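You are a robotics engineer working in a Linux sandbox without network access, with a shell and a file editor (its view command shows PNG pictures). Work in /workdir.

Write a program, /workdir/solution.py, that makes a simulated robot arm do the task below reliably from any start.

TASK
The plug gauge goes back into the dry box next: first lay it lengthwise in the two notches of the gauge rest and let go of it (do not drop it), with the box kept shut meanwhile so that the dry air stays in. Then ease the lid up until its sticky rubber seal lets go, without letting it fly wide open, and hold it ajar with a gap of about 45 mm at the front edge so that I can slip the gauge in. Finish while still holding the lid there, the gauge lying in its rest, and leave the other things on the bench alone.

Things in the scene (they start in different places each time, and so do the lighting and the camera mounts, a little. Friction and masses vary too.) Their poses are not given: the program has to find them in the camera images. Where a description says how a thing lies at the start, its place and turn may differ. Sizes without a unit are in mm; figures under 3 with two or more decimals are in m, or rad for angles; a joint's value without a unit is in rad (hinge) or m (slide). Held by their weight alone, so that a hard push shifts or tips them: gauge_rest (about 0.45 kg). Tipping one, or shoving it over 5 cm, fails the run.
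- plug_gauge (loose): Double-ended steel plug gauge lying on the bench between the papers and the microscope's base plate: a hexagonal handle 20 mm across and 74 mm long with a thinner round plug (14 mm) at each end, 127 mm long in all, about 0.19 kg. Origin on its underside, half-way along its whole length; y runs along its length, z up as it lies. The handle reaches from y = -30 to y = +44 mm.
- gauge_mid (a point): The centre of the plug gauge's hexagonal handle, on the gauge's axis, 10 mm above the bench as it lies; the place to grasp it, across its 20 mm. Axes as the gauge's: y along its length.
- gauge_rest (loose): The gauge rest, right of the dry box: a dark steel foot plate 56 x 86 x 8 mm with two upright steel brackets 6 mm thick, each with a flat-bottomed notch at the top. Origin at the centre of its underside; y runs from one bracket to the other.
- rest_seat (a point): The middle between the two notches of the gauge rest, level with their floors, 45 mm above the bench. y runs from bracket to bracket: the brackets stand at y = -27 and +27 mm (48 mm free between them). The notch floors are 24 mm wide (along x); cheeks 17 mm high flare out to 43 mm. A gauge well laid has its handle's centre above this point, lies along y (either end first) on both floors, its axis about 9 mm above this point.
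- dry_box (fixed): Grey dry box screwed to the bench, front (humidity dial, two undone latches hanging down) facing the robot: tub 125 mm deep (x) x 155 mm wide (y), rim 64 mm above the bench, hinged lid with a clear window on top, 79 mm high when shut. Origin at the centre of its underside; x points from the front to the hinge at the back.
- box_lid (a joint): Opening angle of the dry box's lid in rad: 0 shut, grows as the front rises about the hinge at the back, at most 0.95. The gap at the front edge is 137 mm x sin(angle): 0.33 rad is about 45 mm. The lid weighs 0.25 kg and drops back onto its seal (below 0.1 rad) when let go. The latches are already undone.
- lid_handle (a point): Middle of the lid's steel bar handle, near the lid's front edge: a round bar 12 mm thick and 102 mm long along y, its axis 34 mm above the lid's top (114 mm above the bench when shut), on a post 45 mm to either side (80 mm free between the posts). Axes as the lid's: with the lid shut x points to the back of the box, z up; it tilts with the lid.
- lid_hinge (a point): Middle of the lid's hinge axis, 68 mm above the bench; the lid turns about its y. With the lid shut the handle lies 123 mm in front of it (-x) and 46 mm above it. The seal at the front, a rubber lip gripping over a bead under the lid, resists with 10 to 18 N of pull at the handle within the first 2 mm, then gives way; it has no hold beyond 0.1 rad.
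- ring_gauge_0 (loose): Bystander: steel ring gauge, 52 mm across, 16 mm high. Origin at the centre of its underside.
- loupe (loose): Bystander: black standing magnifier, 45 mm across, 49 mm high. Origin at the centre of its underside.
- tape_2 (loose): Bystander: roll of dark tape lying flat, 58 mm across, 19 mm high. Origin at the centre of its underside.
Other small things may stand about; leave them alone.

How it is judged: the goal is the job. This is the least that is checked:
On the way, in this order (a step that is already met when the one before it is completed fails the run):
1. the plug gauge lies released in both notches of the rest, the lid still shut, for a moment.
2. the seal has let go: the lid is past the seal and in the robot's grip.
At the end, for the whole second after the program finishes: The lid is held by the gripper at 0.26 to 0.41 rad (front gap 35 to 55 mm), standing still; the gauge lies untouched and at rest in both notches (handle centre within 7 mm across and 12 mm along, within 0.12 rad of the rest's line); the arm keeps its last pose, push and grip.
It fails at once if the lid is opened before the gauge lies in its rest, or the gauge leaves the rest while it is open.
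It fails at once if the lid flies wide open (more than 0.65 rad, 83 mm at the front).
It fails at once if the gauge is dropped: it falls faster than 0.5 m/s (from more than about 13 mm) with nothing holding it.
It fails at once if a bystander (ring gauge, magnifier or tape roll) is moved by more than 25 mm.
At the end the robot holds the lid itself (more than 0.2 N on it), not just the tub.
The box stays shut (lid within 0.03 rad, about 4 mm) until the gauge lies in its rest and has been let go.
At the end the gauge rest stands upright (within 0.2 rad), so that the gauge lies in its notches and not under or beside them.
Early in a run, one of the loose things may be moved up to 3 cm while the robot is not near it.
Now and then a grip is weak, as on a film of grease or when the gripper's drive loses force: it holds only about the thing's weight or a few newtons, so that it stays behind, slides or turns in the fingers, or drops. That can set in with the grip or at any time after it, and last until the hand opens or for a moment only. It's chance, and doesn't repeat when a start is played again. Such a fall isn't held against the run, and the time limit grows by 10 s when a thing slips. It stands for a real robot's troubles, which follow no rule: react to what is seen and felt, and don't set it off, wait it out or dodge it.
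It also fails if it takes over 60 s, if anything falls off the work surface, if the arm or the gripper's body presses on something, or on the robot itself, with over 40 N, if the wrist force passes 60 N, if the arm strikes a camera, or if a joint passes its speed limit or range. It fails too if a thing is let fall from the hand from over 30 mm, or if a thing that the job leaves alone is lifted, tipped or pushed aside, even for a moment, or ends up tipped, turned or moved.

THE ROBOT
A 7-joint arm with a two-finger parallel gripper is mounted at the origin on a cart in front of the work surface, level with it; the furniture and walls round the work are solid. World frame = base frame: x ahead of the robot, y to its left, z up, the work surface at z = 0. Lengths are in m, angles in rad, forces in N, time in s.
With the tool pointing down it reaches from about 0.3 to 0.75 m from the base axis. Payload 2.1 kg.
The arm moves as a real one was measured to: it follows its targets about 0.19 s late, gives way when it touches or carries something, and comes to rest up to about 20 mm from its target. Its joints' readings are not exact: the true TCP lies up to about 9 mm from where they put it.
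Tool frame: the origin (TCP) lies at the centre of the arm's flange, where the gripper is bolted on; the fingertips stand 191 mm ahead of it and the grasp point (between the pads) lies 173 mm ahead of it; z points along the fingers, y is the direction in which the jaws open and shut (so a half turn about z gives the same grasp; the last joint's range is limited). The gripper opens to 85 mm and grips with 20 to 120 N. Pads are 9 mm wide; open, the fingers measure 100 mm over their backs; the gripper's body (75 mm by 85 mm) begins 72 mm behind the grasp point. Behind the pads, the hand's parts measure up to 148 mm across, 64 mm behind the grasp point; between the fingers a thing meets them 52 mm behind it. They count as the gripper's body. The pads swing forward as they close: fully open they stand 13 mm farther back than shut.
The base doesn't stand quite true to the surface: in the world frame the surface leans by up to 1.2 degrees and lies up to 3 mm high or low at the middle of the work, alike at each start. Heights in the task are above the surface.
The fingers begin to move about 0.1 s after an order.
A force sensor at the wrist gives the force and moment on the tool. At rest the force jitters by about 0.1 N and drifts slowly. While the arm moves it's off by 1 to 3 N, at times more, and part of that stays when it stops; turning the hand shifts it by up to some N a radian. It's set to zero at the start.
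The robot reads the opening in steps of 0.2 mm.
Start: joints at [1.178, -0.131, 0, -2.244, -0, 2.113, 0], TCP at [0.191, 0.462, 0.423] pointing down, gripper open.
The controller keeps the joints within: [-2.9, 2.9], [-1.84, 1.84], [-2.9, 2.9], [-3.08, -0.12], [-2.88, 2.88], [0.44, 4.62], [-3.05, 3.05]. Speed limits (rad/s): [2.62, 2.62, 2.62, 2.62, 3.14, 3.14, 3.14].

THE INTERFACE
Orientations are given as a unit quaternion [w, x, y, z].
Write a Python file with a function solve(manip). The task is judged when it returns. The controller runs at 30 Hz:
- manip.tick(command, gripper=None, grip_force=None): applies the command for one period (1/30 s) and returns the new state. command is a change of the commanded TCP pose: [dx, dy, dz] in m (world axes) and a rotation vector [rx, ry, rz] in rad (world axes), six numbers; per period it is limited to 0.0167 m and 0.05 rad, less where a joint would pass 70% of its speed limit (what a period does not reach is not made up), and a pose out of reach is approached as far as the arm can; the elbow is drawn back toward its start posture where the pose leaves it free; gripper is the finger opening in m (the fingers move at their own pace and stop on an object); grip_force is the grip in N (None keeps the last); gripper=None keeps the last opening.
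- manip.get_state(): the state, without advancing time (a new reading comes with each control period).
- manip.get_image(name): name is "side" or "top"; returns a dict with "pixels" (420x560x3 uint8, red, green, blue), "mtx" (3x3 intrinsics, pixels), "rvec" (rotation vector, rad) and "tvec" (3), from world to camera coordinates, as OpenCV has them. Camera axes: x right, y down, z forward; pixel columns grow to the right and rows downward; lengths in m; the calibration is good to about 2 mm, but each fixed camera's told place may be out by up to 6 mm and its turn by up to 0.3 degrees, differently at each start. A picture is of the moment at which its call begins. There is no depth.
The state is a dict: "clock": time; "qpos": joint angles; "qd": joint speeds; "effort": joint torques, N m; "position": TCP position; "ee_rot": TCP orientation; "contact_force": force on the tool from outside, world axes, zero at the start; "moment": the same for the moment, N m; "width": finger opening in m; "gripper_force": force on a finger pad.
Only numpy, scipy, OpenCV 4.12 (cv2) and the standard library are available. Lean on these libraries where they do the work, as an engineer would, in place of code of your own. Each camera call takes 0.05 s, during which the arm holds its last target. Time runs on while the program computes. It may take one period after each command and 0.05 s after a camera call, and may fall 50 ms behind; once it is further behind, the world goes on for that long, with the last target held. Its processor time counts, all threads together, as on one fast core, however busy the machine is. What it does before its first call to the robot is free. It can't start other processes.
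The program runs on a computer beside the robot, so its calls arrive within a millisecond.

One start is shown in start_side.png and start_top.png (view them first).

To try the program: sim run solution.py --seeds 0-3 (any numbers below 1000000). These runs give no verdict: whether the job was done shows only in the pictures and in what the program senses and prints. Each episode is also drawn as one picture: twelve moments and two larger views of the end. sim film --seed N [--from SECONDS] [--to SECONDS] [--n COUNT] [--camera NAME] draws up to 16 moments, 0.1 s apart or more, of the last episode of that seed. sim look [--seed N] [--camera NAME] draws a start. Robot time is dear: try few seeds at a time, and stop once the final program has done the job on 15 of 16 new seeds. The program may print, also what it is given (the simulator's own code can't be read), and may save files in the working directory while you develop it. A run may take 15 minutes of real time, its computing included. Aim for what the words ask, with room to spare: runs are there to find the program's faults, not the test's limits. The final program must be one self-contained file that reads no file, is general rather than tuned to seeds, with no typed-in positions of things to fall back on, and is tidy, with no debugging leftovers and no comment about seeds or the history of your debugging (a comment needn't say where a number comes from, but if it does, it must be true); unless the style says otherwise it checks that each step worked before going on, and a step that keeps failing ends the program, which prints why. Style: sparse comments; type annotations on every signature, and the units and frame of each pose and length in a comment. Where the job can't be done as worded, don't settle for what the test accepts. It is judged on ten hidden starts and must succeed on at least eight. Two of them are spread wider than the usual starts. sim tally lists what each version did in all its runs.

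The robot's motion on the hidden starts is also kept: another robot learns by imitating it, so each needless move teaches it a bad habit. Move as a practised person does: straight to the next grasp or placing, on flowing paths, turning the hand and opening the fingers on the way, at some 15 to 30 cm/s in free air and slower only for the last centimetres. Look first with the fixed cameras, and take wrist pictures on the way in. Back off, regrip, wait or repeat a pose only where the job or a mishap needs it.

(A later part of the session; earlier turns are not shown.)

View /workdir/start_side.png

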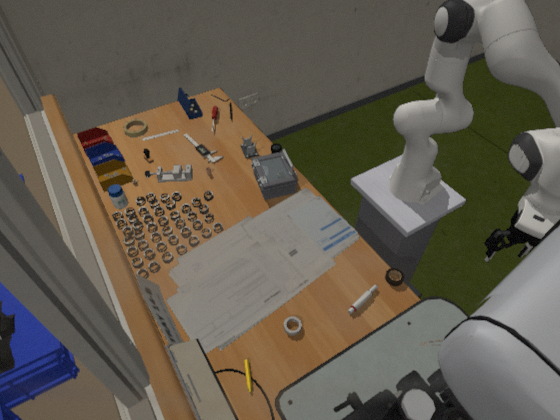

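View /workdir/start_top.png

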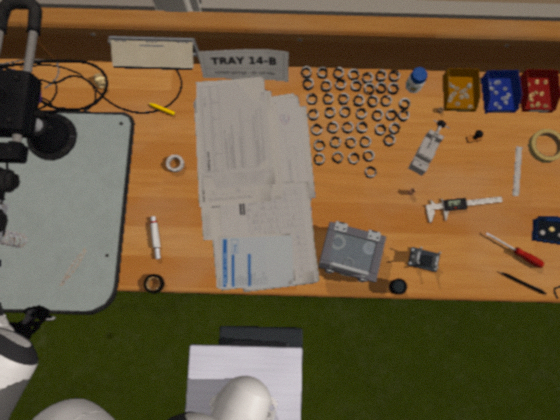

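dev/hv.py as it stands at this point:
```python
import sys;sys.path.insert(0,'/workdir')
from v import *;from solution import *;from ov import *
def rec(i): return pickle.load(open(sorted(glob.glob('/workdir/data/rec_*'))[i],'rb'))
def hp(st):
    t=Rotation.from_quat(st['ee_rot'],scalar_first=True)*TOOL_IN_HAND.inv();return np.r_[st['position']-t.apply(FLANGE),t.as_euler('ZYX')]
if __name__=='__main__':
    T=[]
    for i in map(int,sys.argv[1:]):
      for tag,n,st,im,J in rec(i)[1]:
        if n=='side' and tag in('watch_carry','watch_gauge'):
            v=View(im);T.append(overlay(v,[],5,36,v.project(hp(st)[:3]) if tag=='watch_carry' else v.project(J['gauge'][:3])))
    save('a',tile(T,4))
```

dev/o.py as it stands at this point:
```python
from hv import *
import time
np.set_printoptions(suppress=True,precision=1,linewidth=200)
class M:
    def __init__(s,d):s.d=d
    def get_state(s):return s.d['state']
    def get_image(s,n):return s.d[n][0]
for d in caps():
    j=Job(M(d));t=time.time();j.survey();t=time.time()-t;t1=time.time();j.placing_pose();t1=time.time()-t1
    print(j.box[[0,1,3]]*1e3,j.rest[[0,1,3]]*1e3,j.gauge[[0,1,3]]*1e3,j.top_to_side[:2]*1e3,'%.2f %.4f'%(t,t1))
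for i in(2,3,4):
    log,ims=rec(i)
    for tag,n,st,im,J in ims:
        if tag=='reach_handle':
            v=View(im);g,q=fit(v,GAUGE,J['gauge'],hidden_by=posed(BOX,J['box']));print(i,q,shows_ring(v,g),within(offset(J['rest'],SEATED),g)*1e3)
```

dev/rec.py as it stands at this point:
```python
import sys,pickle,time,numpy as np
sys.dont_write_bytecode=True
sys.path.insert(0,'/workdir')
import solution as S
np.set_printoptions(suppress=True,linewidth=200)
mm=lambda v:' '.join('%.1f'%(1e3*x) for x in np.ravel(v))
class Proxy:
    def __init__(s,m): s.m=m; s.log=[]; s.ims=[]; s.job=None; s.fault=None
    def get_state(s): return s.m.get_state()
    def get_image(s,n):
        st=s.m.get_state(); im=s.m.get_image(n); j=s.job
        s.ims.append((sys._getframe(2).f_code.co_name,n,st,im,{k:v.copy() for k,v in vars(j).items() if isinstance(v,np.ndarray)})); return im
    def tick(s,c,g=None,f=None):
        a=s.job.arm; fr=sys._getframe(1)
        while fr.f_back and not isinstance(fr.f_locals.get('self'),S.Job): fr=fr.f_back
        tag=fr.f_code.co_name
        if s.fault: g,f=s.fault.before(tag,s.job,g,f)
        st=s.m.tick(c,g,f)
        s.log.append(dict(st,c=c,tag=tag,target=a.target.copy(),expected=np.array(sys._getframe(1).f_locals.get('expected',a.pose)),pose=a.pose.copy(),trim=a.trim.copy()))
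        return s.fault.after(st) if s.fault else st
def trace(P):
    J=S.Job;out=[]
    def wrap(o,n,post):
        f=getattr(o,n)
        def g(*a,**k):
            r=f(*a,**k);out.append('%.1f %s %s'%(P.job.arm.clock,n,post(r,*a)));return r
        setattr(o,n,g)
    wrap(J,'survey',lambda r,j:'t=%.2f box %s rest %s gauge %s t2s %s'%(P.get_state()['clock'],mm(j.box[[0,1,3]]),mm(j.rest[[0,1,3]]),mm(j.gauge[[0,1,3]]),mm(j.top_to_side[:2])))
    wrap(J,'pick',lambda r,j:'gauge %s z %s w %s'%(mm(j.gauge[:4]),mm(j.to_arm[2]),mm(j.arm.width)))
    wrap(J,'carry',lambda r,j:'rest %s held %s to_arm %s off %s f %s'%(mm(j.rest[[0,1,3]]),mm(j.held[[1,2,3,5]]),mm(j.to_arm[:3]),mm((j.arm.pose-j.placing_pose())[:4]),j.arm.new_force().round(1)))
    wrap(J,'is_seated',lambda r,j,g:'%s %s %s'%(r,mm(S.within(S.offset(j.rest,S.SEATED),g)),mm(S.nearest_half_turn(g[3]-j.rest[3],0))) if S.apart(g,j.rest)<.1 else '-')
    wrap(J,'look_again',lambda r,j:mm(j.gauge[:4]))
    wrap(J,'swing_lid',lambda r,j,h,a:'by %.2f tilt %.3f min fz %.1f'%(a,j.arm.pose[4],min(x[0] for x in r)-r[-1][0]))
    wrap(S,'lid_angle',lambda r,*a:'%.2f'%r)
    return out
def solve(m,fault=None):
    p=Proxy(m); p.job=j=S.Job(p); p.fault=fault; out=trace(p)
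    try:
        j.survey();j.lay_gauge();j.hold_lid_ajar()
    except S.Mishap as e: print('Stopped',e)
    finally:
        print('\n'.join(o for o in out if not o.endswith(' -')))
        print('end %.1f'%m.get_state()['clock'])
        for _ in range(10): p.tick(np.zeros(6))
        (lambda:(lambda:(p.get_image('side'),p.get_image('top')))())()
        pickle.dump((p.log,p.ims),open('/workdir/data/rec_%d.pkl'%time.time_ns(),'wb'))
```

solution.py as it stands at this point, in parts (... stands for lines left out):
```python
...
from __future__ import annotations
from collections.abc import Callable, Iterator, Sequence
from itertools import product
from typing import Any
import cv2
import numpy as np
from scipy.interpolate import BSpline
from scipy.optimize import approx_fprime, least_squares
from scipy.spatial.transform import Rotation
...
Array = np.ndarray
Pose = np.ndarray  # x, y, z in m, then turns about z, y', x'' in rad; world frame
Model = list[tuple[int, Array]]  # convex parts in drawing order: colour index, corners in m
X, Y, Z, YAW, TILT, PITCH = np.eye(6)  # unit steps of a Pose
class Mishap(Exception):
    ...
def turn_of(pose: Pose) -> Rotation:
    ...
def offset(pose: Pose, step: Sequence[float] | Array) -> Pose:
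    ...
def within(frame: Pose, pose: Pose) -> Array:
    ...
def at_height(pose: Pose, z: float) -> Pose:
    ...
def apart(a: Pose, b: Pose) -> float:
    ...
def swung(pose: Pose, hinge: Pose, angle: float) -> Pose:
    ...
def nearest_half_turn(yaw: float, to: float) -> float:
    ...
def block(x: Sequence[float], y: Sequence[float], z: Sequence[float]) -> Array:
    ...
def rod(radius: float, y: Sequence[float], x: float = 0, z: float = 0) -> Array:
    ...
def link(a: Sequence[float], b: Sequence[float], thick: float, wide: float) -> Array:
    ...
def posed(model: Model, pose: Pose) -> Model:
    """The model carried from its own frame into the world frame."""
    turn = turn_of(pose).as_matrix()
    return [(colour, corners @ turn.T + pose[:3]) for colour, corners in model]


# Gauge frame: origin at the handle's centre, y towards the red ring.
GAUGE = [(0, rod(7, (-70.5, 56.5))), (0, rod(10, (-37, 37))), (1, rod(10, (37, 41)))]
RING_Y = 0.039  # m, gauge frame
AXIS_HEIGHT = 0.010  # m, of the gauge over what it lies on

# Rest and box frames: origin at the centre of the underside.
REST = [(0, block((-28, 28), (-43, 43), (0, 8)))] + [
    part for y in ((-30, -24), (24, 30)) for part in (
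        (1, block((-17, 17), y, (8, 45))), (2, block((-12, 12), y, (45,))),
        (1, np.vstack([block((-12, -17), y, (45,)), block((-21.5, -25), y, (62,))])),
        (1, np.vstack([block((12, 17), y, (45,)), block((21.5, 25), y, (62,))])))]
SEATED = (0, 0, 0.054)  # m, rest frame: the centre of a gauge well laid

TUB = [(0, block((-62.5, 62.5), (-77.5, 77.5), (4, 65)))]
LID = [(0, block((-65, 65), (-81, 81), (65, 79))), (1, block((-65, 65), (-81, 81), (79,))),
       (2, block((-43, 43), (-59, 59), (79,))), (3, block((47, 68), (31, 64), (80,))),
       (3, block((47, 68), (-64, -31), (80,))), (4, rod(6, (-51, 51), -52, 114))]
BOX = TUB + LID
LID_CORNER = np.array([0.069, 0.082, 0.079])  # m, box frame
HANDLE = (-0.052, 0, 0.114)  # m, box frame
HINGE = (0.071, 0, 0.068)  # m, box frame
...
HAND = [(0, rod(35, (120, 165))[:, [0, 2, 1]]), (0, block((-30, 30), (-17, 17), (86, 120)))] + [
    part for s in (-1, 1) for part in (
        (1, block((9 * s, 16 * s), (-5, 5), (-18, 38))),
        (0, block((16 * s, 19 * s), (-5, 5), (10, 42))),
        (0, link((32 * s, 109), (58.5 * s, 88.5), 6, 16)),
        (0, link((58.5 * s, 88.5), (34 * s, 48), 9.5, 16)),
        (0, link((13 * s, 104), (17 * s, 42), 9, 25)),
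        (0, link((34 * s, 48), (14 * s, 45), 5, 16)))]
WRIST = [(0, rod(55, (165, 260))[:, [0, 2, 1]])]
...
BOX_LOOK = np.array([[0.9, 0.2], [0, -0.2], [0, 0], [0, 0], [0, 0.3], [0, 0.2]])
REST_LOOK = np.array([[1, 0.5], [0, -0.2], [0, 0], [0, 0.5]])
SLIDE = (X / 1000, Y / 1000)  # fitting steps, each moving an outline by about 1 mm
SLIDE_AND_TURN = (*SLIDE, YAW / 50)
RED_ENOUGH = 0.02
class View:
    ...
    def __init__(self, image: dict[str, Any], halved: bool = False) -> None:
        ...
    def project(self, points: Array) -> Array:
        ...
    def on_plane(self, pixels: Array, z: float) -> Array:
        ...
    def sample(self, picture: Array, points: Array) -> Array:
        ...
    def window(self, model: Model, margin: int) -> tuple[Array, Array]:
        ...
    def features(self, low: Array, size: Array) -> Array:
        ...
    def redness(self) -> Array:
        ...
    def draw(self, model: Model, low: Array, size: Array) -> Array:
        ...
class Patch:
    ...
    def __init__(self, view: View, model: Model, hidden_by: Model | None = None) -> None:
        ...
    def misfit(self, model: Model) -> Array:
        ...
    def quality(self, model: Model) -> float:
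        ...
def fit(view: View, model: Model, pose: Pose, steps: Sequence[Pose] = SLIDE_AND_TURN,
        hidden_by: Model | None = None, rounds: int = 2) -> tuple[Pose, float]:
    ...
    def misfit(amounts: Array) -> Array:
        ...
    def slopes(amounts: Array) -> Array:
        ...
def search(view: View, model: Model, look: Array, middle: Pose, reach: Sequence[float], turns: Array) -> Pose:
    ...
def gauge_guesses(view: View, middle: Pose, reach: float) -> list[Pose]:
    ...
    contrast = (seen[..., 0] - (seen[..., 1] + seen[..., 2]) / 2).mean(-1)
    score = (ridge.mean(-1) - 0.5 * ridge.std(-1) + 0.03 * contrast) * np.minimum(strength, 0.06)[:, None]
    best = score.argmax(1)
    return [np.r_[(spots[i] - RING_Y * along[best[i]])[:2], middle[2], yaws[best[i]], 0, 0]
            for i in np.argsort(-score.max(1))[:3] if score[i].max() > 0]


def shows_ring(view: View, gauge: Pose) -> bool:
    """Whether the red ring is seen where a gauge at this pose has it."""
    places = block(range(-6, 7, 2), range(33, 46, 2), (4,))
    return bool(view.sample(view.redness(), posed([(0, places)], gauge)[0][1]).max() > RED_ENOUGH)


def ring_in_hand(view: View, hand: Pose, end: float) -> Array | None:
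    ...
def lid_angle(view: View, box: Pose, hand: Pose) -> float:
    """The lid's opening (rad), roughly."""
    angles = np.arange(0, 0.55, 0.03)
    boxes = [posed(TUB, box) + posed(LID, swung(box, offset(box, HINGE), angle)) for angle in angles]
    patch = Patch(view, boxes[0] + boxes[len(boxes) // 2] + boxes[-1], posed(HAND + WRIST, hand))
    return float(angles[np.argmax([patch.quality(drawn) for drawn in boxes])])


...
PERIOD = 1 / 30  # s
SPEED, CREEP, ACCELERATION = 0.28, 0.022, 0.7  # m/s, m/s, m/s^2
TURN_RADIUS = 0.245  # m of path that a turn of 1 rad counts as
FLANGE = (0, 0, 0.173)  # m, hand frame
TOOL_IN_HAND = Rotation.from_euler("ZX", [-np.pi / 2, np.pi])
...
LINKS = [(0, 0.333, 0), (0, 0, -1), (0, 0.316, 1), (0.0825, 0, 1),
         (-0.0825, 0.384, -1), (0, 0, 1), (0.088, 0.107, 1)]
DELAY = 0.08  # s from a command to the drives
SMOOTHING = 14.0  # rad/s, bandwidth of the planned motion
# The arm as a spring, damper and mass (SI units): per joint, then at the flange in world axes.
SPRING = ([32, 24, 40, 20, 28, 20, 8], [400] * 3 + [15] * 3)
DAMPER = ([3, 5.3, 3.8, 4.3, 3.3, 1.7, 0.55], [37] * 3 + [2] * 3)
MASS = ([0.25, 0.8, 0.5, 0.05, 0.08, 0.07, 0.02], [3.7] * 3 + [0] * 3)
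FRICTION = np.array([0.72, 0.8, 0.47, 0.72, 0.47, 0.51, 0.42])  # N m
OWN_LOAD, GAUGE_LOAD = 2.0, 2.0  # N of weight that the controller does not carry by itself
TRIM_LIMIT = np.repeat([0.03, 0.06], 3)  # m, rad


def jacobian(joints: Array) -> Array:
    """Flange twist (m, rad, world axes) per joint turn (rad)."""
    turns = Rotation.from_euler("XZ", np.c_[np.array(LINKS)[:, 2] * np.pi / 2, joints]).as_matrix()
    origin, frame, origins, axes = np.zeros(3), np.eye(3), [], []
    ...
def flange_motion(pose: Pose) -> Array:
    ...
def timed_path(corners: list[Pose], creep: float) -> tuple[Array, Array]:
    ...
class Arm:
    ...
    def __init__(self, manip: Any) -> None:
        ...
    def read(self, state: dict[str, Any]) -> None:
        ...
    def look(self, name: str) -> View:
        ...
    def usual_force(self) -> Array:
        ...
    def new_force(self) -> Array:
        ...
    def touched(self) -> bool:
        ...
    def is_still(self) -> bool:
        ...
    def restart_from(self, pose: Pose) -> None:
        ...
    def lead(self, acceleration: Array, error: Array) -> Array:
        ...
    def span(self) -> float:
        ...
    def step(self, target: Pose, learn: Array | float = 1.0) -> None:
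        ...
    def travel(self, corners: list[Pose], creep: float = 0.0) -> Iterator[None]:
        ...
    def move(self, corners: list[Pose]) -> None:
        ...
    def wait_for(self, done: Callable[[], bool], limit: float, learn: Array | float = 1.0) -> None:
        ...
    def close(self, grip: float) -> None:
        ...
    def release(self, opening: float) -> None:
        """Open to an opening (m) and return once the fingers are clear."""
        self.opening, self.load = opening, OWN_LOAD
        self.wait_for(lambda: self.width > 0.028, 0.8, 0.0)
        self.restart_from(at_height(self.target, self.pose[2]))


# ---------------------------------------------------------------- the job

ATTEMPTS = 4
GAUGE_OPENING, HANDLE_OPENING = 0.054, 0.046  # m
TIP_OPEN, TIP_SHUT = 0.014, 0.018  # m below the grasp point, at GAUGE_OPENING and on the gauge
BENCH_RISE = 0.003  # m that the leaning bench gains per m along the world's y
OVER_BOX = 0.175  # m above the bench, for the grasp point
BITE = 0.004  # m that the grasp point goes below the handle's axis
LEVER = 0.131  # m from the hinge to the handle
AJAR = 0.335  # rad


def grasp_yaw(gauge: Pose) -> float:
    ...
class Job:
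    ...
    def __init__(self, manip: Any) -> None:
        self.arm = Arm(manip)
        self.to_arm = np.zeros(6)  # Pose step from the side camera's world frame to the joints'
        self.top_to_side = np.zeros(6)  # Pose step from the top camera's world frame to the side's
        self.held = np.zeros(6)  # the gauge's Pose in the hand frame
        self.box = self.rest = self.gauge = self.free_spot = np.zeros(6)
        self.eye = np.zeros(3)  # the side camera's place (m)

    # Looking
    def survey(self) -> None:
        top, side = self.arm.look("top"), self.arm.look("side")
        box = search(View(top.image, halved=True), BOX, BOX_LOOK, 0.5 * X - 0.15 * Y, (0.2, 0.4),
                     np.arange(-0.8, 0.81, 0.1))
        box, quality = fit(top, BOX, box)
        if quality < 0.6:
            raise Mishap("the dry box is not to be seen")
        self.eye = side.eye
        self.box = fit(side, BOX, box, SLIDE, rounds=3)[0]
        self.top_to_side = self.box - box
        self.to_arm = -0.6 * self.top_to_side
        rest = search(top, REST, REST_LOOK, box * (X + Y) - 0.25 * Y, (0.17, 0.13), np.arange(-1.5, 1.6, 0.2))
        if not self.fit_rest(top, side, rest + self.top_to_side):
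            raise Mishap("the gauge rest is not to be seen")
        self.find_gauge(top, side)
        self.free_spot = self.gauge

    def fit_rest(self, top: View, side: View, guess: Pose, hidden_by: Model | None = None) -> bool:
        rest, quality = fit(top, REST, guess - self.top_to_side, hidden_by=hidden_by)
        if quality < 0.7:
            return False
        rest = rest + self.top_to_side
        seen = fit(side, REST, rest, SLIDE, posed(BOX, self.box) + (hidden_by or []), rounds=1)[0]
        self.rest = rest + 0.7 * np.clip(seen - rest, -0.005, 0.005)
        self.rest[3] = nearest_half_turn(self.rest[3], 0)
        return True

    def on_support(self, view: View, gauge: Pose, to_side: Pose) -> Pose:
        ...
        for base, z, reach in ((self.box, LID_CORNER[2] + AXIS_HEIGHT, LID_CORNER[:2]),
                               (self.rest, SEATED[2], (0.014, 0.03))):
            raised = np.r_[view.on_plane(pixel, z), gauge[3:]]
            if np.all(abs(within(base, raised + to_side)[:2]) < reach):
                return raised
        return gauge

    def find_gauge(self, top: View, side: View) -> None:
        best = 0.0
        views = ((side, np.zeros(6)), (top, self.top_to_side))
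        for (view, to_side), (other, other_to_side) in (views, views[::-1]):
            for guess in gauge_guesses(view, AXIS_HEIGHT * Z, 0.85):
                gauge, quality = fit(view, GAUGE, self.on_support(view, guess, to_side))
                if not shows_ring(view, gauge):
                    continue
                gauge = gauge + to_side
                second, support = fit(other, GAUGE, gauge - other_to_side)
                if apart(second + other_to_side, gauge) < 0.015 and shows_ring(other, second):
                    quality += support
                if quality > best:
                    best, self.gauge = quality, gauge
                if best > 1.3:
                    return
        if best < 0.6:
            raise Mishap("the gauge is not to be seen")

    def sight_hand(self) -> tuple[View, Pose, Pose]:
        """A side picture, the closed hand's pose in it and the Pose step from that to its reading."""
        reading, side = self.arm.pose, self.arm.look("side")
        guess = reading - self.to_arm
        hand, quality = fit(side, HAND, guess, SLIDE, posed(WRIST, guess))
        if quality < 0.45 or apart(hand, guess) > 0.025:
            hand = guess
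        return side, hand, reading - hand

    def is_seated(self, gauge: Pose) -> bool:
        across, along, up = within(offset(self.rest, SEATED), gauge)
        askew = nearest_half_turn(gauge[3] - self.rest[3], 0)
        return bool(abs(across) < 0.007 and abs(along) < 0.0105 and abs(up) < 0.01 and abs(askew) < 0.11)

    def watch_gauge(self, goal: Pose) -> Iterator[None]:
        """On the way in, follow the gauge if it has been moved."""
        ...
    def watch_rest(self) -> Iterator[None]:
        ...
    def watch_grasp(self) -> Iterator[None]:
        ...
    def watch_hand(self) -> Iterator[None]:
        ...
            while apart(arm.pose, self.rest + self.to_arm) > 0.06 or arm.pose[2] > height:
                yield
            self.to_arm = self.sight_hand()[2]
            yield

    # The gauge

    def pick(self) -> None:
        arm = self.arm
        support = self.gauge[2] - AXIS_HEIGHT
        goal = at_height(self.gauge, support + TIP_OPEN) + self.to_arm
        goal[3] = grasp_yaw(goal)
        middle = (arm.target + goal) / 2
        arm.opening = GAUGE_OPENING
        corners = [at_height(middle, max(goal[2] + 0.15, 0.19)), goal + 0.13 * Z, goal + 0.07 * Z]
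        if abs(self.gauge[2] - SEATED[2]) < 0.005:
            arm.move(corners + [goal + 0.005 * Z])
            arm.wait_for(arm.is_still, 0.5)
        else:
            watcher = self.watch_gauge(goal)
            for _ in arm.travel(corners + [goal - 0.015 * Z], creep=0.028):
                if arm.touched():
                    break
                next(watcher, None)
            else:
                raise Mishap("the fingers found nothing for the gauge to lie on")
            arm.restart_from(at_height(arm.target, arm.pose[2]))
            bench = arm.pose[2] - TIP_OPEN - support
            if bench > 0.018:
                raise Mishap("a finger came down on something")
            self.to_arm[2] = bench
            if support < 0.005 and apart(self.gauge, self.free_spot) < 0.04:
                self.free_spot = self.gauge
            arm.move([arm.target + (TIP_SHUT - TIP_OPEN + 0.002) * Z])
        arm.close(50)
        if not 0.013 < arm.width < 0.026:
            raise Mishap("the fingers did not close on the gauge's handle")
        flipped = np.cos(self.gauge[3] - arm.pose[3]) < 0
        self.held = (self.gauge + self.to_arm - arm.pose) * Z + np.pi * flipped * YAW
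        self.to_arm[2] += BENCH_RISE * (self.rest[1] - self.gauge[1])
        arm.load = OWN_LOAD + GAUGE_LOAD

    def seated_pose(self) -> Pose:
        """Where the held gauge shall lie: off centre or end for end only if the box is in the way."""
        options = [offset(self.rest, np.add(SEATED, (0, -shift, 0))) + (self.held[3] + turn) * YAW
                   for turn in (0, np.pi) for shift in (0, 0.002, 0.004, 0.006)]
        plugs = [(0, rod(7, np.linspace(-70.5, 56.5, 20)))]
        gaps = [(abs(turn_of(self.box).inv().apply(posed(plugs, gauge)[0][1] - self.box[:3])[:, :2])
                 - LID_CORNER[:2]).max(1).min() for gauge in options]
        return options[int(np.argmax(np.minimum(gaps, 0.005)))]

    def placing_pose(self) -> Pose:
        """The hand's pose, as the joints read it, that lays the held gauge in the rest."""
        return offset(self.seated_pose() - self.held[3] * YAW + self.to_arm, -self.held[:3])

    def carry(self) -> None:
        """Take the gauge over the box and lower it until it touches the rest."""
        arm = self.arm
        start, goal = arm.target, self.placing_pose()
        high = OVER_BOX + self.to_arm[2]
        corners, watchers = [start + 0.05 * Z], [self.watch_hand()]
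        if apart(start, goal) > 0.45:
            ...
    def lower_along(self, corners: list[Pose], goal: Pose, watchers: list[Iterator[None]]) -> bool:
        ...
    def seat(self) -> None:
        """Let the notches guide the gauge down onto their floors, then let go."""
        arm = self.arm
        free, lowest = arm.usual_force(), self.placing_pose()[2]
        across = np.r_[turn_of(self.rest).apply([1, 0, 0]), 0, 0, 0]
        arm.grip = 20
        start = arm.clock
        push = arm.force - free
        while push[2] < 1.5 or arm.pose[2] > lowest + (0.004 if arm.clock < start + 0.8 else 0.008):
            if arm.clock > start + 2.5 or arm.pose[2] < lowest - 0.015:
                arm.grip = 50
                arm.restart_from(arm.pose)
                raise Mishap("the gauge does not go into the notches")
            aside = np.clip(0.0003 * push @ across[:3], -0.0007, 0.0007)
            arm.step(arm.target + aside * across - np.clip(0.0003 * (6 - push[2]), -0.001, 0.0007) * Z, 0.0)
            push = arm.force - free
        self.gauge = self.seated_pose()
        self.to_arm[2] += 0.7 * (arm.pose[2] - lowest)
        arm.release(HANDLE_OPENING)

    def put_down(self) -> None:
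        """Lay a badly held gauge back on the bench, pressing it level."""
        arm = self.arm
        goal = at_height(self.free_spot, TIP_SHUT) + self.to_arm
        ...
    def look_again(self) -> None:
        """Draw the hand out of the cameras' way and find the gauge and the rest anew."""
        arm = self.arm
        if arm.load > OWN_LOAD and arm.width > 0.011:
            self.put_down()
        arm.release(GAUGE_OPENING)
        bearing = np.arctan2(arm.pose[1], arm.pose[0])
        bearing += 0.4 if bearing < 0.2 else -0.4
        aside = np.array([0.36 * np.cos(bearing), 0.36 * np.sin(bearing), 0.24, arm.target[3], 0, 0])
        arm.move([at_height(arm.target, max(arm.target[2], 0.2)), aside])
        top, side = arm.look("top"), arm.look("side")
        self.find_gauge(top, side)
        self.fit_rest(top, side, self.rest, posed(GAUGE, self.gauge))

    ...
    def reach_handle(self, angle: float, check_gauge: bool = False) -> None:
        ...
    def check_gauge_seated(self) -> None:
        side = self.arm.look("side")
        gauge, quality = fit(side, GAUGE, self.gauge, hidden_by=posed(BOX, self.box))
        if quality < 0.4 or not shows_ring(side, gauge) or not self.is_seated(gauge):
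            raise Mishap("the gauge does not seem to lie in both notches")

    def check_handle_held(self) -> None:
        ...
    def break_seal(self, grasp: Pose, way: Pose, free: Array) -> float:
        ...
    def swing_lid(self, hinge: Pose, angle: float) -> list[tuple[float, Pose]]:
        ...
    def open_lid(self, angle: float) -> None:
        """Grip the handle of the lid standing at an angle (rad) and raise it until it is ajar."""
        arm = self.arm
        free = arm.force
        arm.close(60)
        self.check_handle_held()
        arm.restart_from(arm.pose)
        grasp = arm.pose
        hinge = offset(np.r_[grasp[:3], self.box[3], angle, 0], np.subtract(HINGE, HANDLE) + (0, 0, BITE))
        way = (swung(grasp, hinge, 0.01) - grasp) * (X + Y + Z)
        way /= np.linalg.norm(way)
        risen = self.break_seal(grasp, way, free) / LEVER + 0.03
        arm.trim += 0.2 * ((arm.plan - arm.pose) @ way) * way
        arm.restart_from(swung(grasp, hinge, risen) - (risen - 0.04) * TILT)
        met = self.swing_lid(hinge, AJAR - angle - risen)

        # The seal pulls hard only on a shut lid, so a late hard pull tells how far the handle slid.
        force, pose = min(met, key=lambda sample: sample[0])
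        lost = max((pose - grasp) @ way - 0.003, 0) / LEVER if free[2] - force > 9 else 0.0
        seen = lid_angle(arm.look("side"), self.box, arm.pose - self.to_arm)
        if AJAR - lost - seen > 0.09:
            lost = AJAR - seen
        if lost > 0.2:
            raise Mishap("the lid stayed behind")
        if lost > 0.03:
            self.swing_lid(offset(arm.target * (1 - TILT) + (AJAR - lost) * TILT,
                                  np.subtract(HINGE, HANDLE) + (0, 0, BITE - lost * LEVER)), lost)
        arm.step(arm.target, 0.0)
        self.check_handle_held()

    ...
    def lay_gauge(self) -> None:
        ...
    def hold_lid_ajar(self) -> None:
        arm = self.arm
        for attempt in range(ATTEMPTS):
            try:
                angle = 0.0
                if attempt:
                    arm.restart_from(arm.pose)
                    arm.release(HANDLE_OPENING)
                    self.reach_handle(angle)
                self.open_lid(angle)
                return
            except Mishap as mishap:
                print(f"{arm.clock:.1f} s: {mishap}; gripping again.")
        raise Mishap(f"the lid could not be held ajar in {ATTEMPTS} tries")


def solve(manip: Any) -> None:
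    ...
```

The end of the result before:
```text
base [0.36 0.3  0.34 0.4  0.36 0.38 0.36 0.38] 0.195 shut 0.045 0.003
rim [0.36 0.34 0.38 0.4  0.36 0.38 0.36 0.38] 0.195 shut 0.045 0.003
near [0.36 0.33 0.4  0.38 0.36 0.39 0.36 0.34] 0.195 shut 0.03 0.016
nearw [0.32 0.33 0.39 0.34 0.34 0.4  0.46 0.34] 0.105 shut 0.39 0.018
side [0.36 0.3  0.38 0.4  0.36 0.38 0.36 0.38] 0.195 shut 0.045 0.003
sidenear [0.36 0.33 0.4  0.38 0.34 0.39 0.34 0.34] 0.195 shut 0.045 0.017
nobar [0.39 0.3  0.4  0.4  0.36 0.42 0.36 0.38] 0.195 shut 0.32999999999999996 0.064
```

```bash
cd /workdir; python3 - <<'E'
s=open('solution.py').read()
s=s.replace('''    """The lid's opening (rad), roughly."""
    angles = np.arange(0, 0.55, 0.03)
    boxes = [posed(TUB, box) + posed''','''    """The lid's opening (rad), good to about 0.03."""
    angles = np.arange(0, 0.55, 0.02)
    boxes = [posed(TUB + RIM, box) + posed''')
s=s.replace("    return float(angles[np.argmax([patch.quality(drawn) for drawn in boxes])])","    best = angles[np.argmax([patch.quality(drawn) for drawn in boxes])]\n    return max(float(best) - 0.03, 0.0)  # the best match lies a little high")
s=s.replace("LID = [(0, block((-65","RIM = [(5, block((-62, 62), (-77, 77), (64,)))]\nLID = [(0, block((-65")
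s=s.replace("if AJAR - lost - seen > 0.09:","if AJAR - lost - seen > 0.06:")
s=s.replace("(0, rod(10, (-37, 37))), (1,","(0, rod(10, (-38, 37))), (1,") if False else s
s=s.replace('''                    quality += support
''','''                    quality += support
                    gauge = (gauge + second + other_to_side) / 2
''')
s=s.replace("def is_seated(self, gauge: Pose) -> bool:\n","def is_seated(self, gauge: Pose, leeway: float = 0.009) -> bool:\n        \"\"\"Whether the gauge lies in both notches, within a leeway (m) along the rest.\"\"\"\n").replace("abs(along) < 0.0105","abs(along) < leeway").replace("not self.is_seated(gauge):","not self.is_seated(gauge, 0.012):")
s=s.replace("askew = nearest_half_turn(gauge[3] - self.rest[3], 0)\n        return","askew = nearest_half_turn(gauge[3] - self.rest[3], 0)\n        return")
open('solution.py','w').write(s)
s=open('dev/rec.py').read()
s=s.replace("lambda r,j,g:","lambda r,j,g,*_:")
open('dev/rec.py','w').write(s)
E
cat > dev/faults.py <<'E'
class Fault:
    """plan: list of (name, condition(tag,job), ticks, opening); each fires once"""
    def __init__(s,plan): s.plan=list(plan); s.left=0
    def before(s,tag,job,g,f):
        if s.left<=0 and s.plan and s.plan[0][1](tag,job):
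            n,_,s.left,s.g=s.plan.pop(0); print('FAULT',n,job.arm.clock)
        if s.left>0:
            s.left-=1
            if g==0: return s.g,f
        return g,f
    def after(s,st): return st
E
mk(){ printf "import sys\nsys.path.insert(0,'/workdir/dev')\nimport rec,faults\ndef solve(m): rec.solve(m,faults.Fault([$2]))\n" > dev/$1.py; }
mk fa "('behind',lambda t,j:t=='lower_along',8,.026),('lid out',lambda t,j:t=='break_seal' and j.arm.new_force()[2]<-4,25,.015)"
mk fb "('drop',lambda t,j:t=='lower_along' and j.arm.pose[1]<.1,5,.03),('lid drop',lambda t,j:t=='swing_lid' and j.arm.pose[4]>.2,8,.02)"
mk fc "('drop box',lambda t,j:t=='lower_along' and j.arm.pose[1]<j.box[1]+.1,5,.03),('lid part',lambda t,j:t=='break_seal' and j.arm.new_force()[2]<-4,5,.016)"
(sim run dev/fa.py --seeds 3; sim run dev/fb.py --seeds 8; sim run dev/fc.py --seeds 9) 2>&1
```

```text
seed 3: ran (23.57 s, 0.33 s of it while the program computed)
  peaks (forces smoothed over 0.04 s; joint_speed as a share of its limit): {'wrist_N': 13.75, 'joint_speed': 0.33}
  printed:
    FAULT behind 3.6667
    4.2 s: the gauge slipped out of the fingers; looking again.
    FAULT lid out 16.7833
    17.8 s: the handle is not between the fingers; gripping again.
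    0.0 survey t=0.43 box 459.7 -289.0 43.0 rest 445.6 -472.8 -320.4 gauge 443.5 270.9 2476.8 t2s -1.8 3.7
    3.7 pick gauge 443.5 270.9 10.0 2476.8 z 5.2 w 18.4
    5.9 look_again 422.6 273.5 10.0 2459.7
    9.2 pick gauge 422.6 273.5 10.0 2459.7 z 5.2 w 18.4
    13.8 carry rest 445.6 -473.0 -313.0 held -3.4 -8.7 0.0 -102.5 to_arm 4.0 0.7 5.2 off 1.8 -0.3 -0.3 -4.2 f [-0.4  0.2  2.4]
    14.7 is_seated True 1.9 -1.0 0.0 -18.2
    21.8 swing_lid by 0.26 tilt 0.299 min fz -2.1
    21.8 lid_angle 0.31
    end 21.8
seed 3 drawn, picture: /workdir/pics/film_45_3.png
1 run
seed 8: stopped at 22.15 s: the arm or the gripper's body pressed on something with over 40 N (arm wrist2 on viewer_microscope_c1) (22.15 s, 0.83 s of it while the program computed)
  peaks (forces smoothed over 0.04 s; joint_speed as a share of its limit): {'wrist_N': 20.75, 'joint_speed': 0.49}
  printed:
    FAULT drop 4.9583
    5.4 s: the gauge slipped out of the fingers; looking again.
    16.1 s: the gauge does not seem to lie in both notches; looking again.
    22.1 s: the hand ran into something; looking again.
    0.0 survey t=0.36 box 399.3 -285.5 146.9 rest 427.7 -511.2 -114.1 gauge 474.2 227.0 3329.4 t2s -5.5 -9.7
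    3.8 pick gauge 491.4 232.3 10.0 3334.9 z 4.8 w 18.4
    6.9 look_again 475.7 18.1 10.0 2410.5
    9.8 pick gauge 475.7 18.1 10.0 2410.5 z 14.7 w 18.4
    13.6 carry rest 427.8 -510.9 -120.5 held -9.6 -9.0 0.0 282.0 to_arm 13.8 22.1 14.7 off -0.0 -1.8 5.1 -2.0 f [-0.7 -0.2  3.5]
    18.4 look_again 592.3 620.6 10.0 2494.0
seed 8 drawn, picture: /workdir/pics/film_46_8.png
1 run
seed 9: ran (23.47 s, 0.3 s of it while the program computed)
  peaks (forces smoothed over 0.04 s; joint_speed as a share of its limit): {'wrist_N': 14.2, 'joint_speed': 0.31}
  printed:
    FAULT drop box 6.0667
    6.5 s: the gauge slipped out of the fingers; looking again.
    FAULT lid part 17.6833
    17.9 s: the handle is not between the fingers; gripping again.
    0.0 survey t=0.40 box 474.3 -259.5 134.8 rest 453.4 -434.5 387.4 gauge 509.6 245.9 4398.8 t2s -1.1 8.2
    3.9 pick gauge 492.6 262.5 10.0 4409.5 z 5.2 w 18.4
    8.3 look_again 475.7 -238.8 89.0 4021.0
    11.7 pick gauge 475.7 -238.8 89.0 4021.0 z -0.3 w 16.0
    14.2 carry rest 453.0 -434.3 400.4 held 0.0 -9.2 3141.6 0.0 to_arm -9.3 -22.6 -0.3 off 1.9 0.7 4.1 -0.8 f [-0.6  0.6  3.5]
    15.8 is_seated True -2.5 -4.1 0.0 -72.2
    21.6 swing_lid by 0.26 tilt 0.285 min fz -2.8
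    21.6 lid_angle 0.33
    end 21.7
seed 9 drawn, picture: /workdir/pics/film_47_9.png
1 run
```

```bash
cd /workdir/dev; for i in 11 12 13; do python3 -c "
from hv import *
l,m=rec($i);print($i,l[-1]['clock'])"; done; ls ../data | tail -4; sim film --seed 8 --from 12.8 --to 18.4 --n 12
```

View /workdir/pics/film_46_8.png

```text
11 22.1667
12 22.0667
rec_1799220873430862400.pkl
rec_1799221223503700041.pkl
rec_1799221615984886693.pkl
run_1799219429780811231.pkl
picture: /workdir/dev/pics/part_0_8.png
Traceback (most recent call last):
  File "<string>", line 3, in <module>
    l,m=rec(13);print(13,l[-1]['clock'])
        ~~~^^^^
  File "/workdir/dev/hv.py", line 3, in rec
    def rec(i): return pickle.load(open(sorted(glob.glob('/workdir/data/rec_*'))[i],'rb'))
                                        ~~~~~~~~~~~~~~~~~~~~~~~~~~~~~~~~~~~~~~~~^^^
IndexError: list index out of range
```

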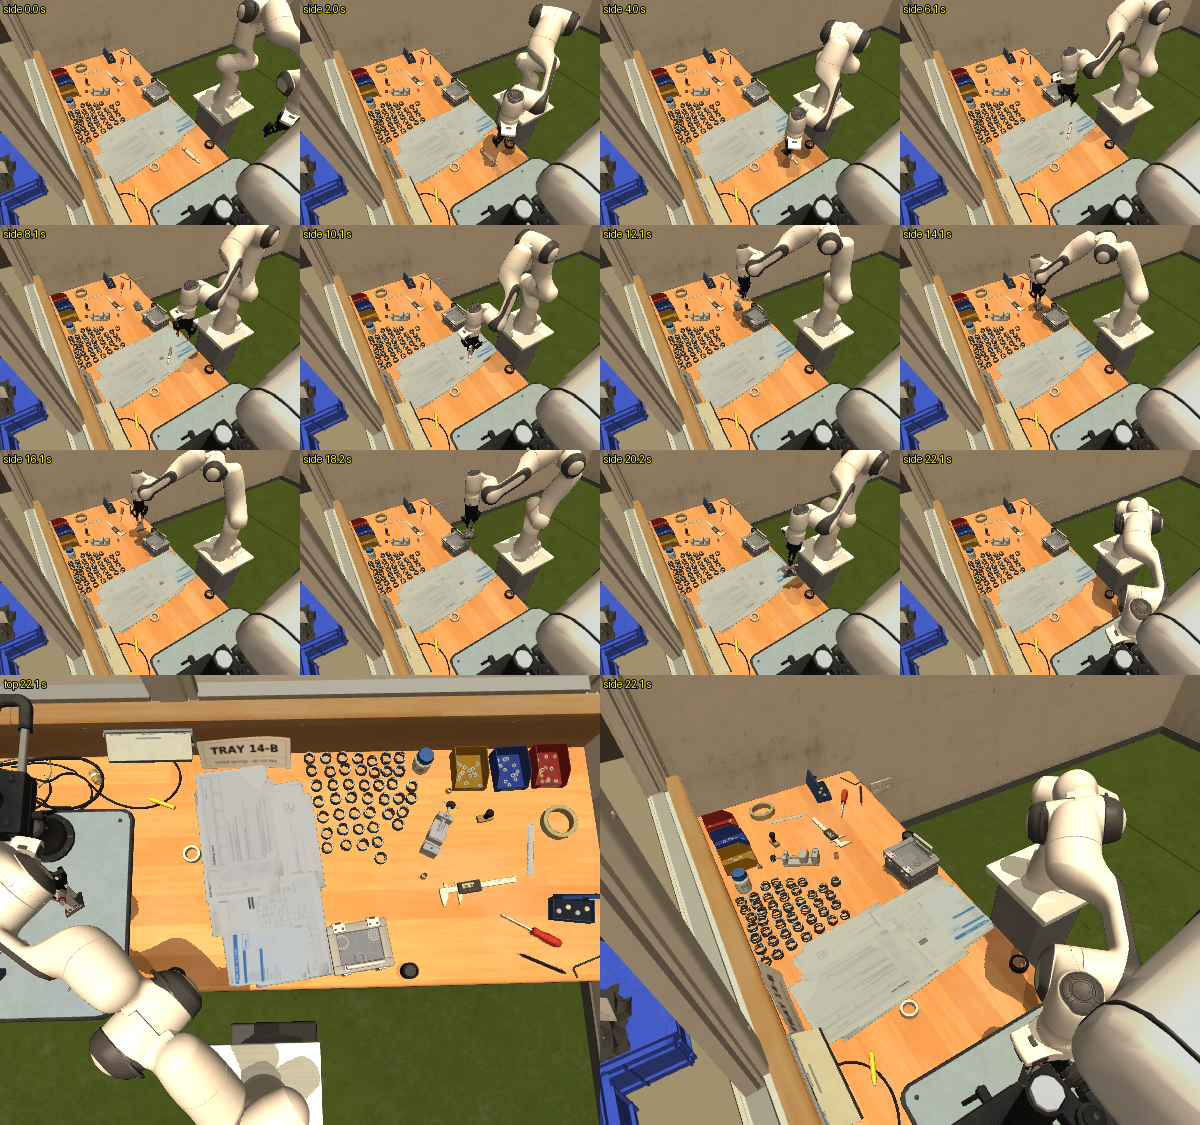

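View /workdir/dev/pics/part_0_8.png

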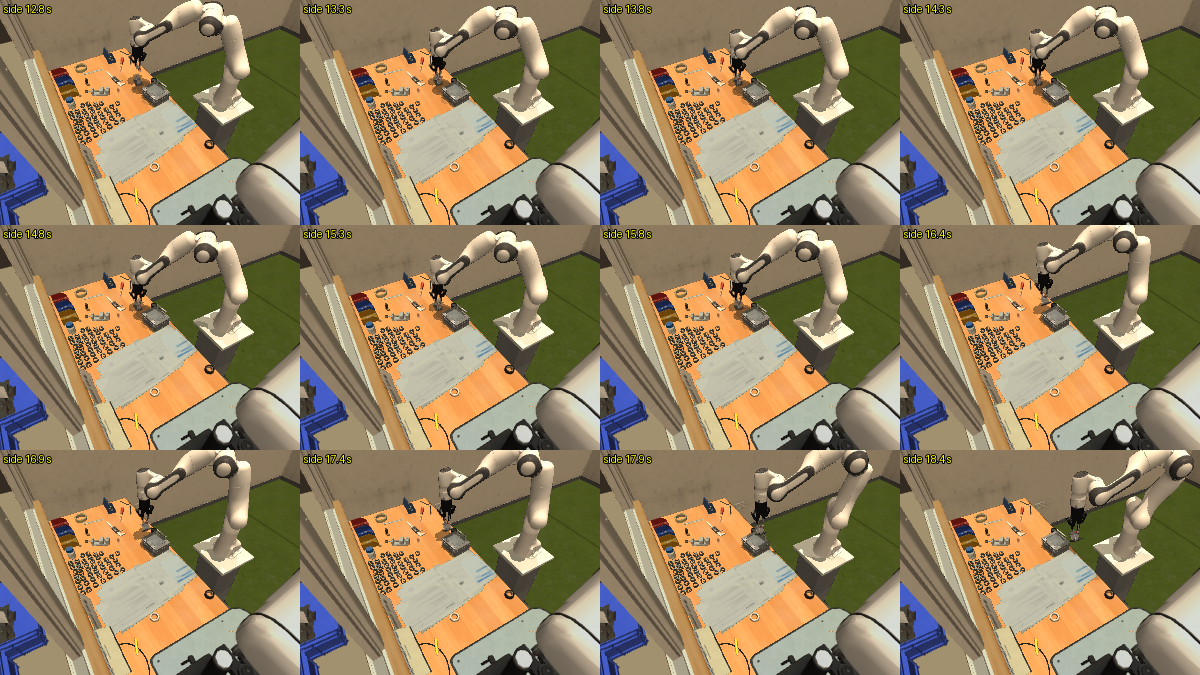

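```bash
cd /workdir; python3 - <<'E'
s=open('solution.py').read()
def rep(a,b):
    global s
    assert s.count(a)==1,(s.count(a),a)
    s=s.replace(a,b)
def between(a,b,new):
    global s
    i=s.index(a);j=s.index(b,i);s=s[:i]+new+s[j:]
between("    def find_gauge","    def sight_hand",'''    def find_gauge(self, top: View, side: View, near: Pose, reach: float, pile: float = 0.0) -> None:
        """Look within a reach (m) of a pose; the gauge may lie on a pile up to so high (m)."""
        best = 0.0
        views = ((side, np.zeros(6)), (top, self.top_to_side))
        for (view, to_side), (other, other_to_side) in (views, views[::-1]):
            for guess in gauge_guesses(view, at_height(near, AXIS_HEIGHT), reach):
                gauge, quality = fit(view, GAUGE, self.on_support(view, guess, to_side))
                if not shows_ring(view, gauge) or np.hypot(*gauge[:2]) > REACH or gauge[1] > LEFT_LIMIT:
                    continue
                gauge = gauge + to_side
                second, support = fit(other, GAUGE, gauge - other_to_side)
                if shows_ring(other, second) and apart(second + other_to_side, gauge) < 0.015 + pile:
                    quality += support
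                    gauge = triangulated(view, gauge, other, second + other_to_side,
                                         pile if gauge[2] < 2 * AXIS_HEIGHT else 0.0)
                if quality > best:
                    best, self.gauge = quality, gauge
                if best > 1.2:
                    return
        if best < 0.6:
            raise Mishap("the gauge is not to be seen within reach")

''')
rep("def shows_ring(",'''def triangulated(view: View, pose: Pose, other: View, other_pose: Pose, limit: float) -> Pose:
    """One pose from two sightings at the same assumed height, raised by at most a limit (m)."""
    rays = np.array([pose[:3] - view.eye, other_pose[:3] - other.eye])
    rays /= rays[:, 2:]
    spread = rays[0] - rays[1]
    rise = np.clip(spread @ (other_pose - pose)[:3] / (spread @ spread), 0, limit)
    return (pose + other_pose) / 2 + rise * np.r_[rays.mean(0), 0, 0, 0]


def shows_ring(''')
rep("        self.find_gauge(top, side)\n        self.free_spot","        self.find_gauge(top, side, np.zeros(6), REACH + RING_Y)\n        self.free_spot")
rep("ATTEMPTS = 4\n","ATTEMPTS = 4\nREACH, LEFT_LIMIT = 0.79, 0.42  # m from the base; m of world y, beyond which the microscope looms\nPILE = 0.014  # m, the most that the papers raise a thing\n")
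rep("        self.eye = np.zeros(3)  # the side camera's place (m)\n","        self.eye = np.zeros(3)  # the side camera's place (m)\n        self.bench_felt = False\n")
between("    def pick(self)","    def seated_pose",'''    def feel_support(self, corners: list[Pose], goal: Pose) -> float:
        """Lower the open fingers round the gauge until they touch; returns their tips' height (m)."""
        arm = self.arm
        watcher = self.watch_gauge(goal)
        for _ in arm.travel(corners + [goal - 0.015 * Z], creep=0.028):
            if arm.touched():
                break
            next(watcher, None)
        else:
            raise Mishap("the fingers found nothing for the gauge to lie on")
        arm.restart_from(at_height(arm.target, arm.pose[2]))
        early = arm.pose[2] - goal[2] - (0.0 if self.bench_felt else 0.007)
        if early > PILE:
            raise Mishap("a finger came down on something")
        if early < 0.006:
            return arm.pose[2] - TIP_OPEN
        # A fingertip may stand on the papers' edge: draw the fingers in and feel again.
        arm.opening = 0.032
        arm.move([arm.target + 0.005 * Z])
        arm.wait_for(lambda: False, 0.3)
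        for _ in arm.travel([arm.target - 0.03 * Z], creep=0.03):
            if arm.touched():
                break
        arm.restart_from(at_height(arm.target, arm.pose[2]))
        return arm.pose[2] - TIP_SHUT

    def pick(self) -> None:
        arm = self.arm
        support = self.gauge[2] - AXIS_HEIGHT
        if apart(self.gauge, self.rest) > 0.3:
            self.to_arm[:2] = -0.6 * self.top_to_side[:2]
        goal = at_height(self.gauge, support + TIP_OPEN) + self.to_arm
        goal[3] = grasp_yaw(goal)
        arm.opening = GAUGE_OPENING
        corners = [at_height((arm.target + goal) / 2, max(goal[2] + 0.15, 0.19)), goal + 0.13 * Z, goal + 0.07 * Z]
        if abs(self.gauge[2] - SEATED[2]) < 0.005:
            surface = support + self.to_arm[2]
            arm.move(corners + [goal + 0.005 * Z])
            arm.wait_for(arm.is_still, 0.5)
        else:
            surface = self.feel_support(corners, goal)
            arm.move([at_height(arm.target, surface + TIP_SHUT + 0.002)])
        arm.close(50)
        if not 0.013 < arm.width < 0.026:
            raise Mishap("the fingers did not close on the gauge's handle")
        flipped = np.cos(self.gauge[3] - arm.pose[3]) < 0
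        self.held = (surface + AXIS_HEIGHT - arm.pose[2]) * Z + np.pi * flipped * YAW
        arm.load = OWN_LOAD + GAUGE_LOAD
        if not self.bench_felt:
            self.bench_felt, self.free_spot = True, self.gauge
            self.to_arm[2] = surface - support + BENCH_RISE * (self.rest[1] - self.gauge[1])

''')
rep("        self.free_spot = self.gauge\n\n    def fit_rest","\n    def fit_rest")
rep("        self.to_arm = -0.6 * self.top_to_side\n","")
between("    def seated_pose","    def placing_pose",'''    def seated_pose(self) -> Pose:
        """Where the held gauge shall lie: off centre, or end for end, only to keep things clear."""
        best, most = self.rest, -np.inf
        for turn, shift in product((0, np.pi), (0, -0.002, 0.002, -0.004, 0.004, -0.006)):
            gauge = offset(self.rest, np.add(SEATED, (0, shift, 0))) + (self.held[3] + turn) * YAW
            outline = turn_of(self.box).inv().apply(posed(GAUGE_OUTLINE, gauge)[0][1] - self.box[:3])
            to_box = (abs(outline[:, :2]) - LID_CORNER[:2]).max(1).min()
            to_bracket = 0.017 - abs(shift - np.cos(turn) * self.held[1])
            if min(to_box, to_bracket) > most + 1e-4:
                best, most = gauge, min(to_box, to_bracket)
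            if most > 0.005:
                break
        return best

''')
rep("RING_Y = 0.039","GAUGE_OUTLINE = [(0, rod(7, np.linspace(-70.5, 56.5, 20)))]\nRING_Y = 0.039")
rep('''        self.to_arm[2] += 0.7 * (arm.pose[2] - lowest)
        arm.release(HANDLE_OPENING)
''','''        arm.release(HANDLE_OPENING)
        if arm.width < CLEAR:
            arm.close(50)
            arm.load = OWN_LOAD + GAUGE_LOAD
            raise Mishap("the rest keeps the fingers from opening")
''')
rep("self.width > 0.028","self.width > CLEAR")
rep("TRIM_LIMIT =","CLEAR = 0.03  # m of opening at which the fingers have let go\nTRIM_LIMIT =")
rep('''        arm.release(GAUGE_OPENING)
        bearing''','''        arm.release(GAUGE_OPENING)
        lost_at = arm.pose
        bearing''')
rep("        self.find_gauge(top, side)\n        self.fit_rest","        self.find_gauge(top, side, lost_at, 0.4, PILE)\n        self.fit_rest")
rep("arm.load > OWN_LOAD and arm.width > 0.011","arm.load > OWN_LOAD and arm.width > 0.011")
open('solution.py','w').write(s)
E
cd dev; python3 o.py | head -12; cd ..
mk(){ printf "import sys\nsys.path.insert(0,'/workdir/dev')\nimport rec,faults\ndef solve(m): rec.solve(m,faults.Fault([$2]))\n" > dev/$1.py; }
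mk fc "('drop late',lambda t,j:t=='lower_along' and j.arm.pose[1]<j.box[1]+.02,5,.03),('lid part',lambda t,j:t=='break_seal' and j.arm.new_force()[2]<-5,4,.0125)"
(sim run dev/fb.py --seeds 8 & sim run dev/fc.py --seeds 10; wait) 2>&1
```

```text
[ 429.3 -250.6  228. ] [ 403.1 -471.5  -84.7] [532.1 216.6 361.7] [  2.3 -10.7] 1.46 0.0011
[ 451.4 -362.4 -244.6] [ 452.1 -537.7  216. ] [ 508.7  216.2 4565.3] [-1.7  9.9] 1.51 0.0005
[ 498.6 -268.6 -204.3] [ 512.  -446.8 -431.6] [ 590.3  324.3 4715.7] [ 7.3 12.3] 1.40 0.0007
[ 459.7 -289.    43. ] [ 445.6 -472.8 -320.4] [ 443.6  271.  2477.4] [-1.8  3.7] 1.35 0.0006
[ 474.9 -293.  -106.8] [ 408.5 -507.1 -437.9] [ 417.6  223.6 1457. ] [3.7 0.3] 1.43 0.0009
[ 495.6 -294.4 -212. ] [ 461.1 -492.1 -293.9] [ 624.4  255.9 1227.6] [10.6  0. ] 1.31 0.0011
[ 508.  -258.8  -55.7] [ 529.9 -443.1 -143.6] [ 473.1  219.3 4205.5] [-0.8 10.9] 1.47 0.0009
[ 494.1 -319.1 -134.7] [ 458.3 -530.6  314.2] [ 602.7  254.6 2698. ] [0.8 2.9] 1.24 0.0010
[ 400.  -284.7  146.9] [ 428.1 -510.4 -114.1] [ 474.6  227.6 3328.5] [-4.8 -8.9] 1.38 0.0007
[ 474.4 -259.9  134.8] [ 452.  -436.8  387.4] [ 509.5  245.8 4398.8] [-1.1  7.8] 1.37 0.0009
[ 488.6 -302.1 -176. ] [ 446.1 -488.6  324.5] [446.9 222.4 460. ] [2.4 6.8] 1.35 0.0012
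[ 452.7 -329.1 -229.5] [ 441.5 -515.9 -331.4] [ 488.9  187.6 2090.8] [15.7 -1.9] 1.31 0.0008
seed 10: ran (10.69 s, 0.28 s of it while the program computed)
  peaks (forces smoothed over 0.04 s; joint_speed as a share of its limit): {'wrist_N': 11.36, 'joint_speed': 0.41}
  printed:
    FAULT drop late 6.4083
    6.9 s: the gauge slipped out of the fingers; looking again.
    Stopped the gauge is not to be seen within reach
    0.0 survey t=0.38 box 488.6 -302.3 -176.0 rest 446.2 -488.4 324.5 gauge 446.9 222.3 460.1 t2s 2.4 6.6
    3.7 pick gauge 446.9 222.3 10.0 460.1 z 4.8 w 18.4
    end 9.0
seed 10 drawn, picture: /workdir/pics/film_49_10.png
1 run
seed 8: ran (24.27 s, 0.4 s of it while the program computed)
  peaks (forces smoothed over 0.04 s; joint_speed as a share of its limit): {'wrist_N': 13.59, 'joint_speed': 0.37}
  printed:
    FAULT drop 4.975
    5.4 s: the gauge slipped out of the fingers; looking again.
    FAULT lid drop 18.6833
    18.9 s: the handle is not between the fingers; gripping again.
    0.0 survey t=0.38 box 399.3 -285.5 146.9 rest 427.7 -511.2 -114.1 gauge 474.2 227.0 3329.4 t2s -5.5 -9.7
    3.8 pick gauge 491.7 232.2 10.0 3335.8 z 4.8 w 18.4
    7.0 look_again 474.6 20.4 24.0 2388.4
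    10.3 pick gauge 474.6 20.4 24.0 2388.4 z 4.8 w 18.4
    14.4 carry rest 427.6 -511.2 -119.6 held -6.3 -9.0 0.0 2.2 to_arm 7.6 9.7 4.8 off 1.6 -0.6 -0.1 -3.2 f [-0.2  0.9  3.6]
    15.4 is_seated True 1.9 -0.9 0.0 -33.3
    22.4 swing_lid by 0.27 tilt 0.304 min fz -2.0
    22.4 lid_angle 0.41
    end 22.5
seed 8 drawn, picture: /workdir/pics/film_48_8.png
1 run
```

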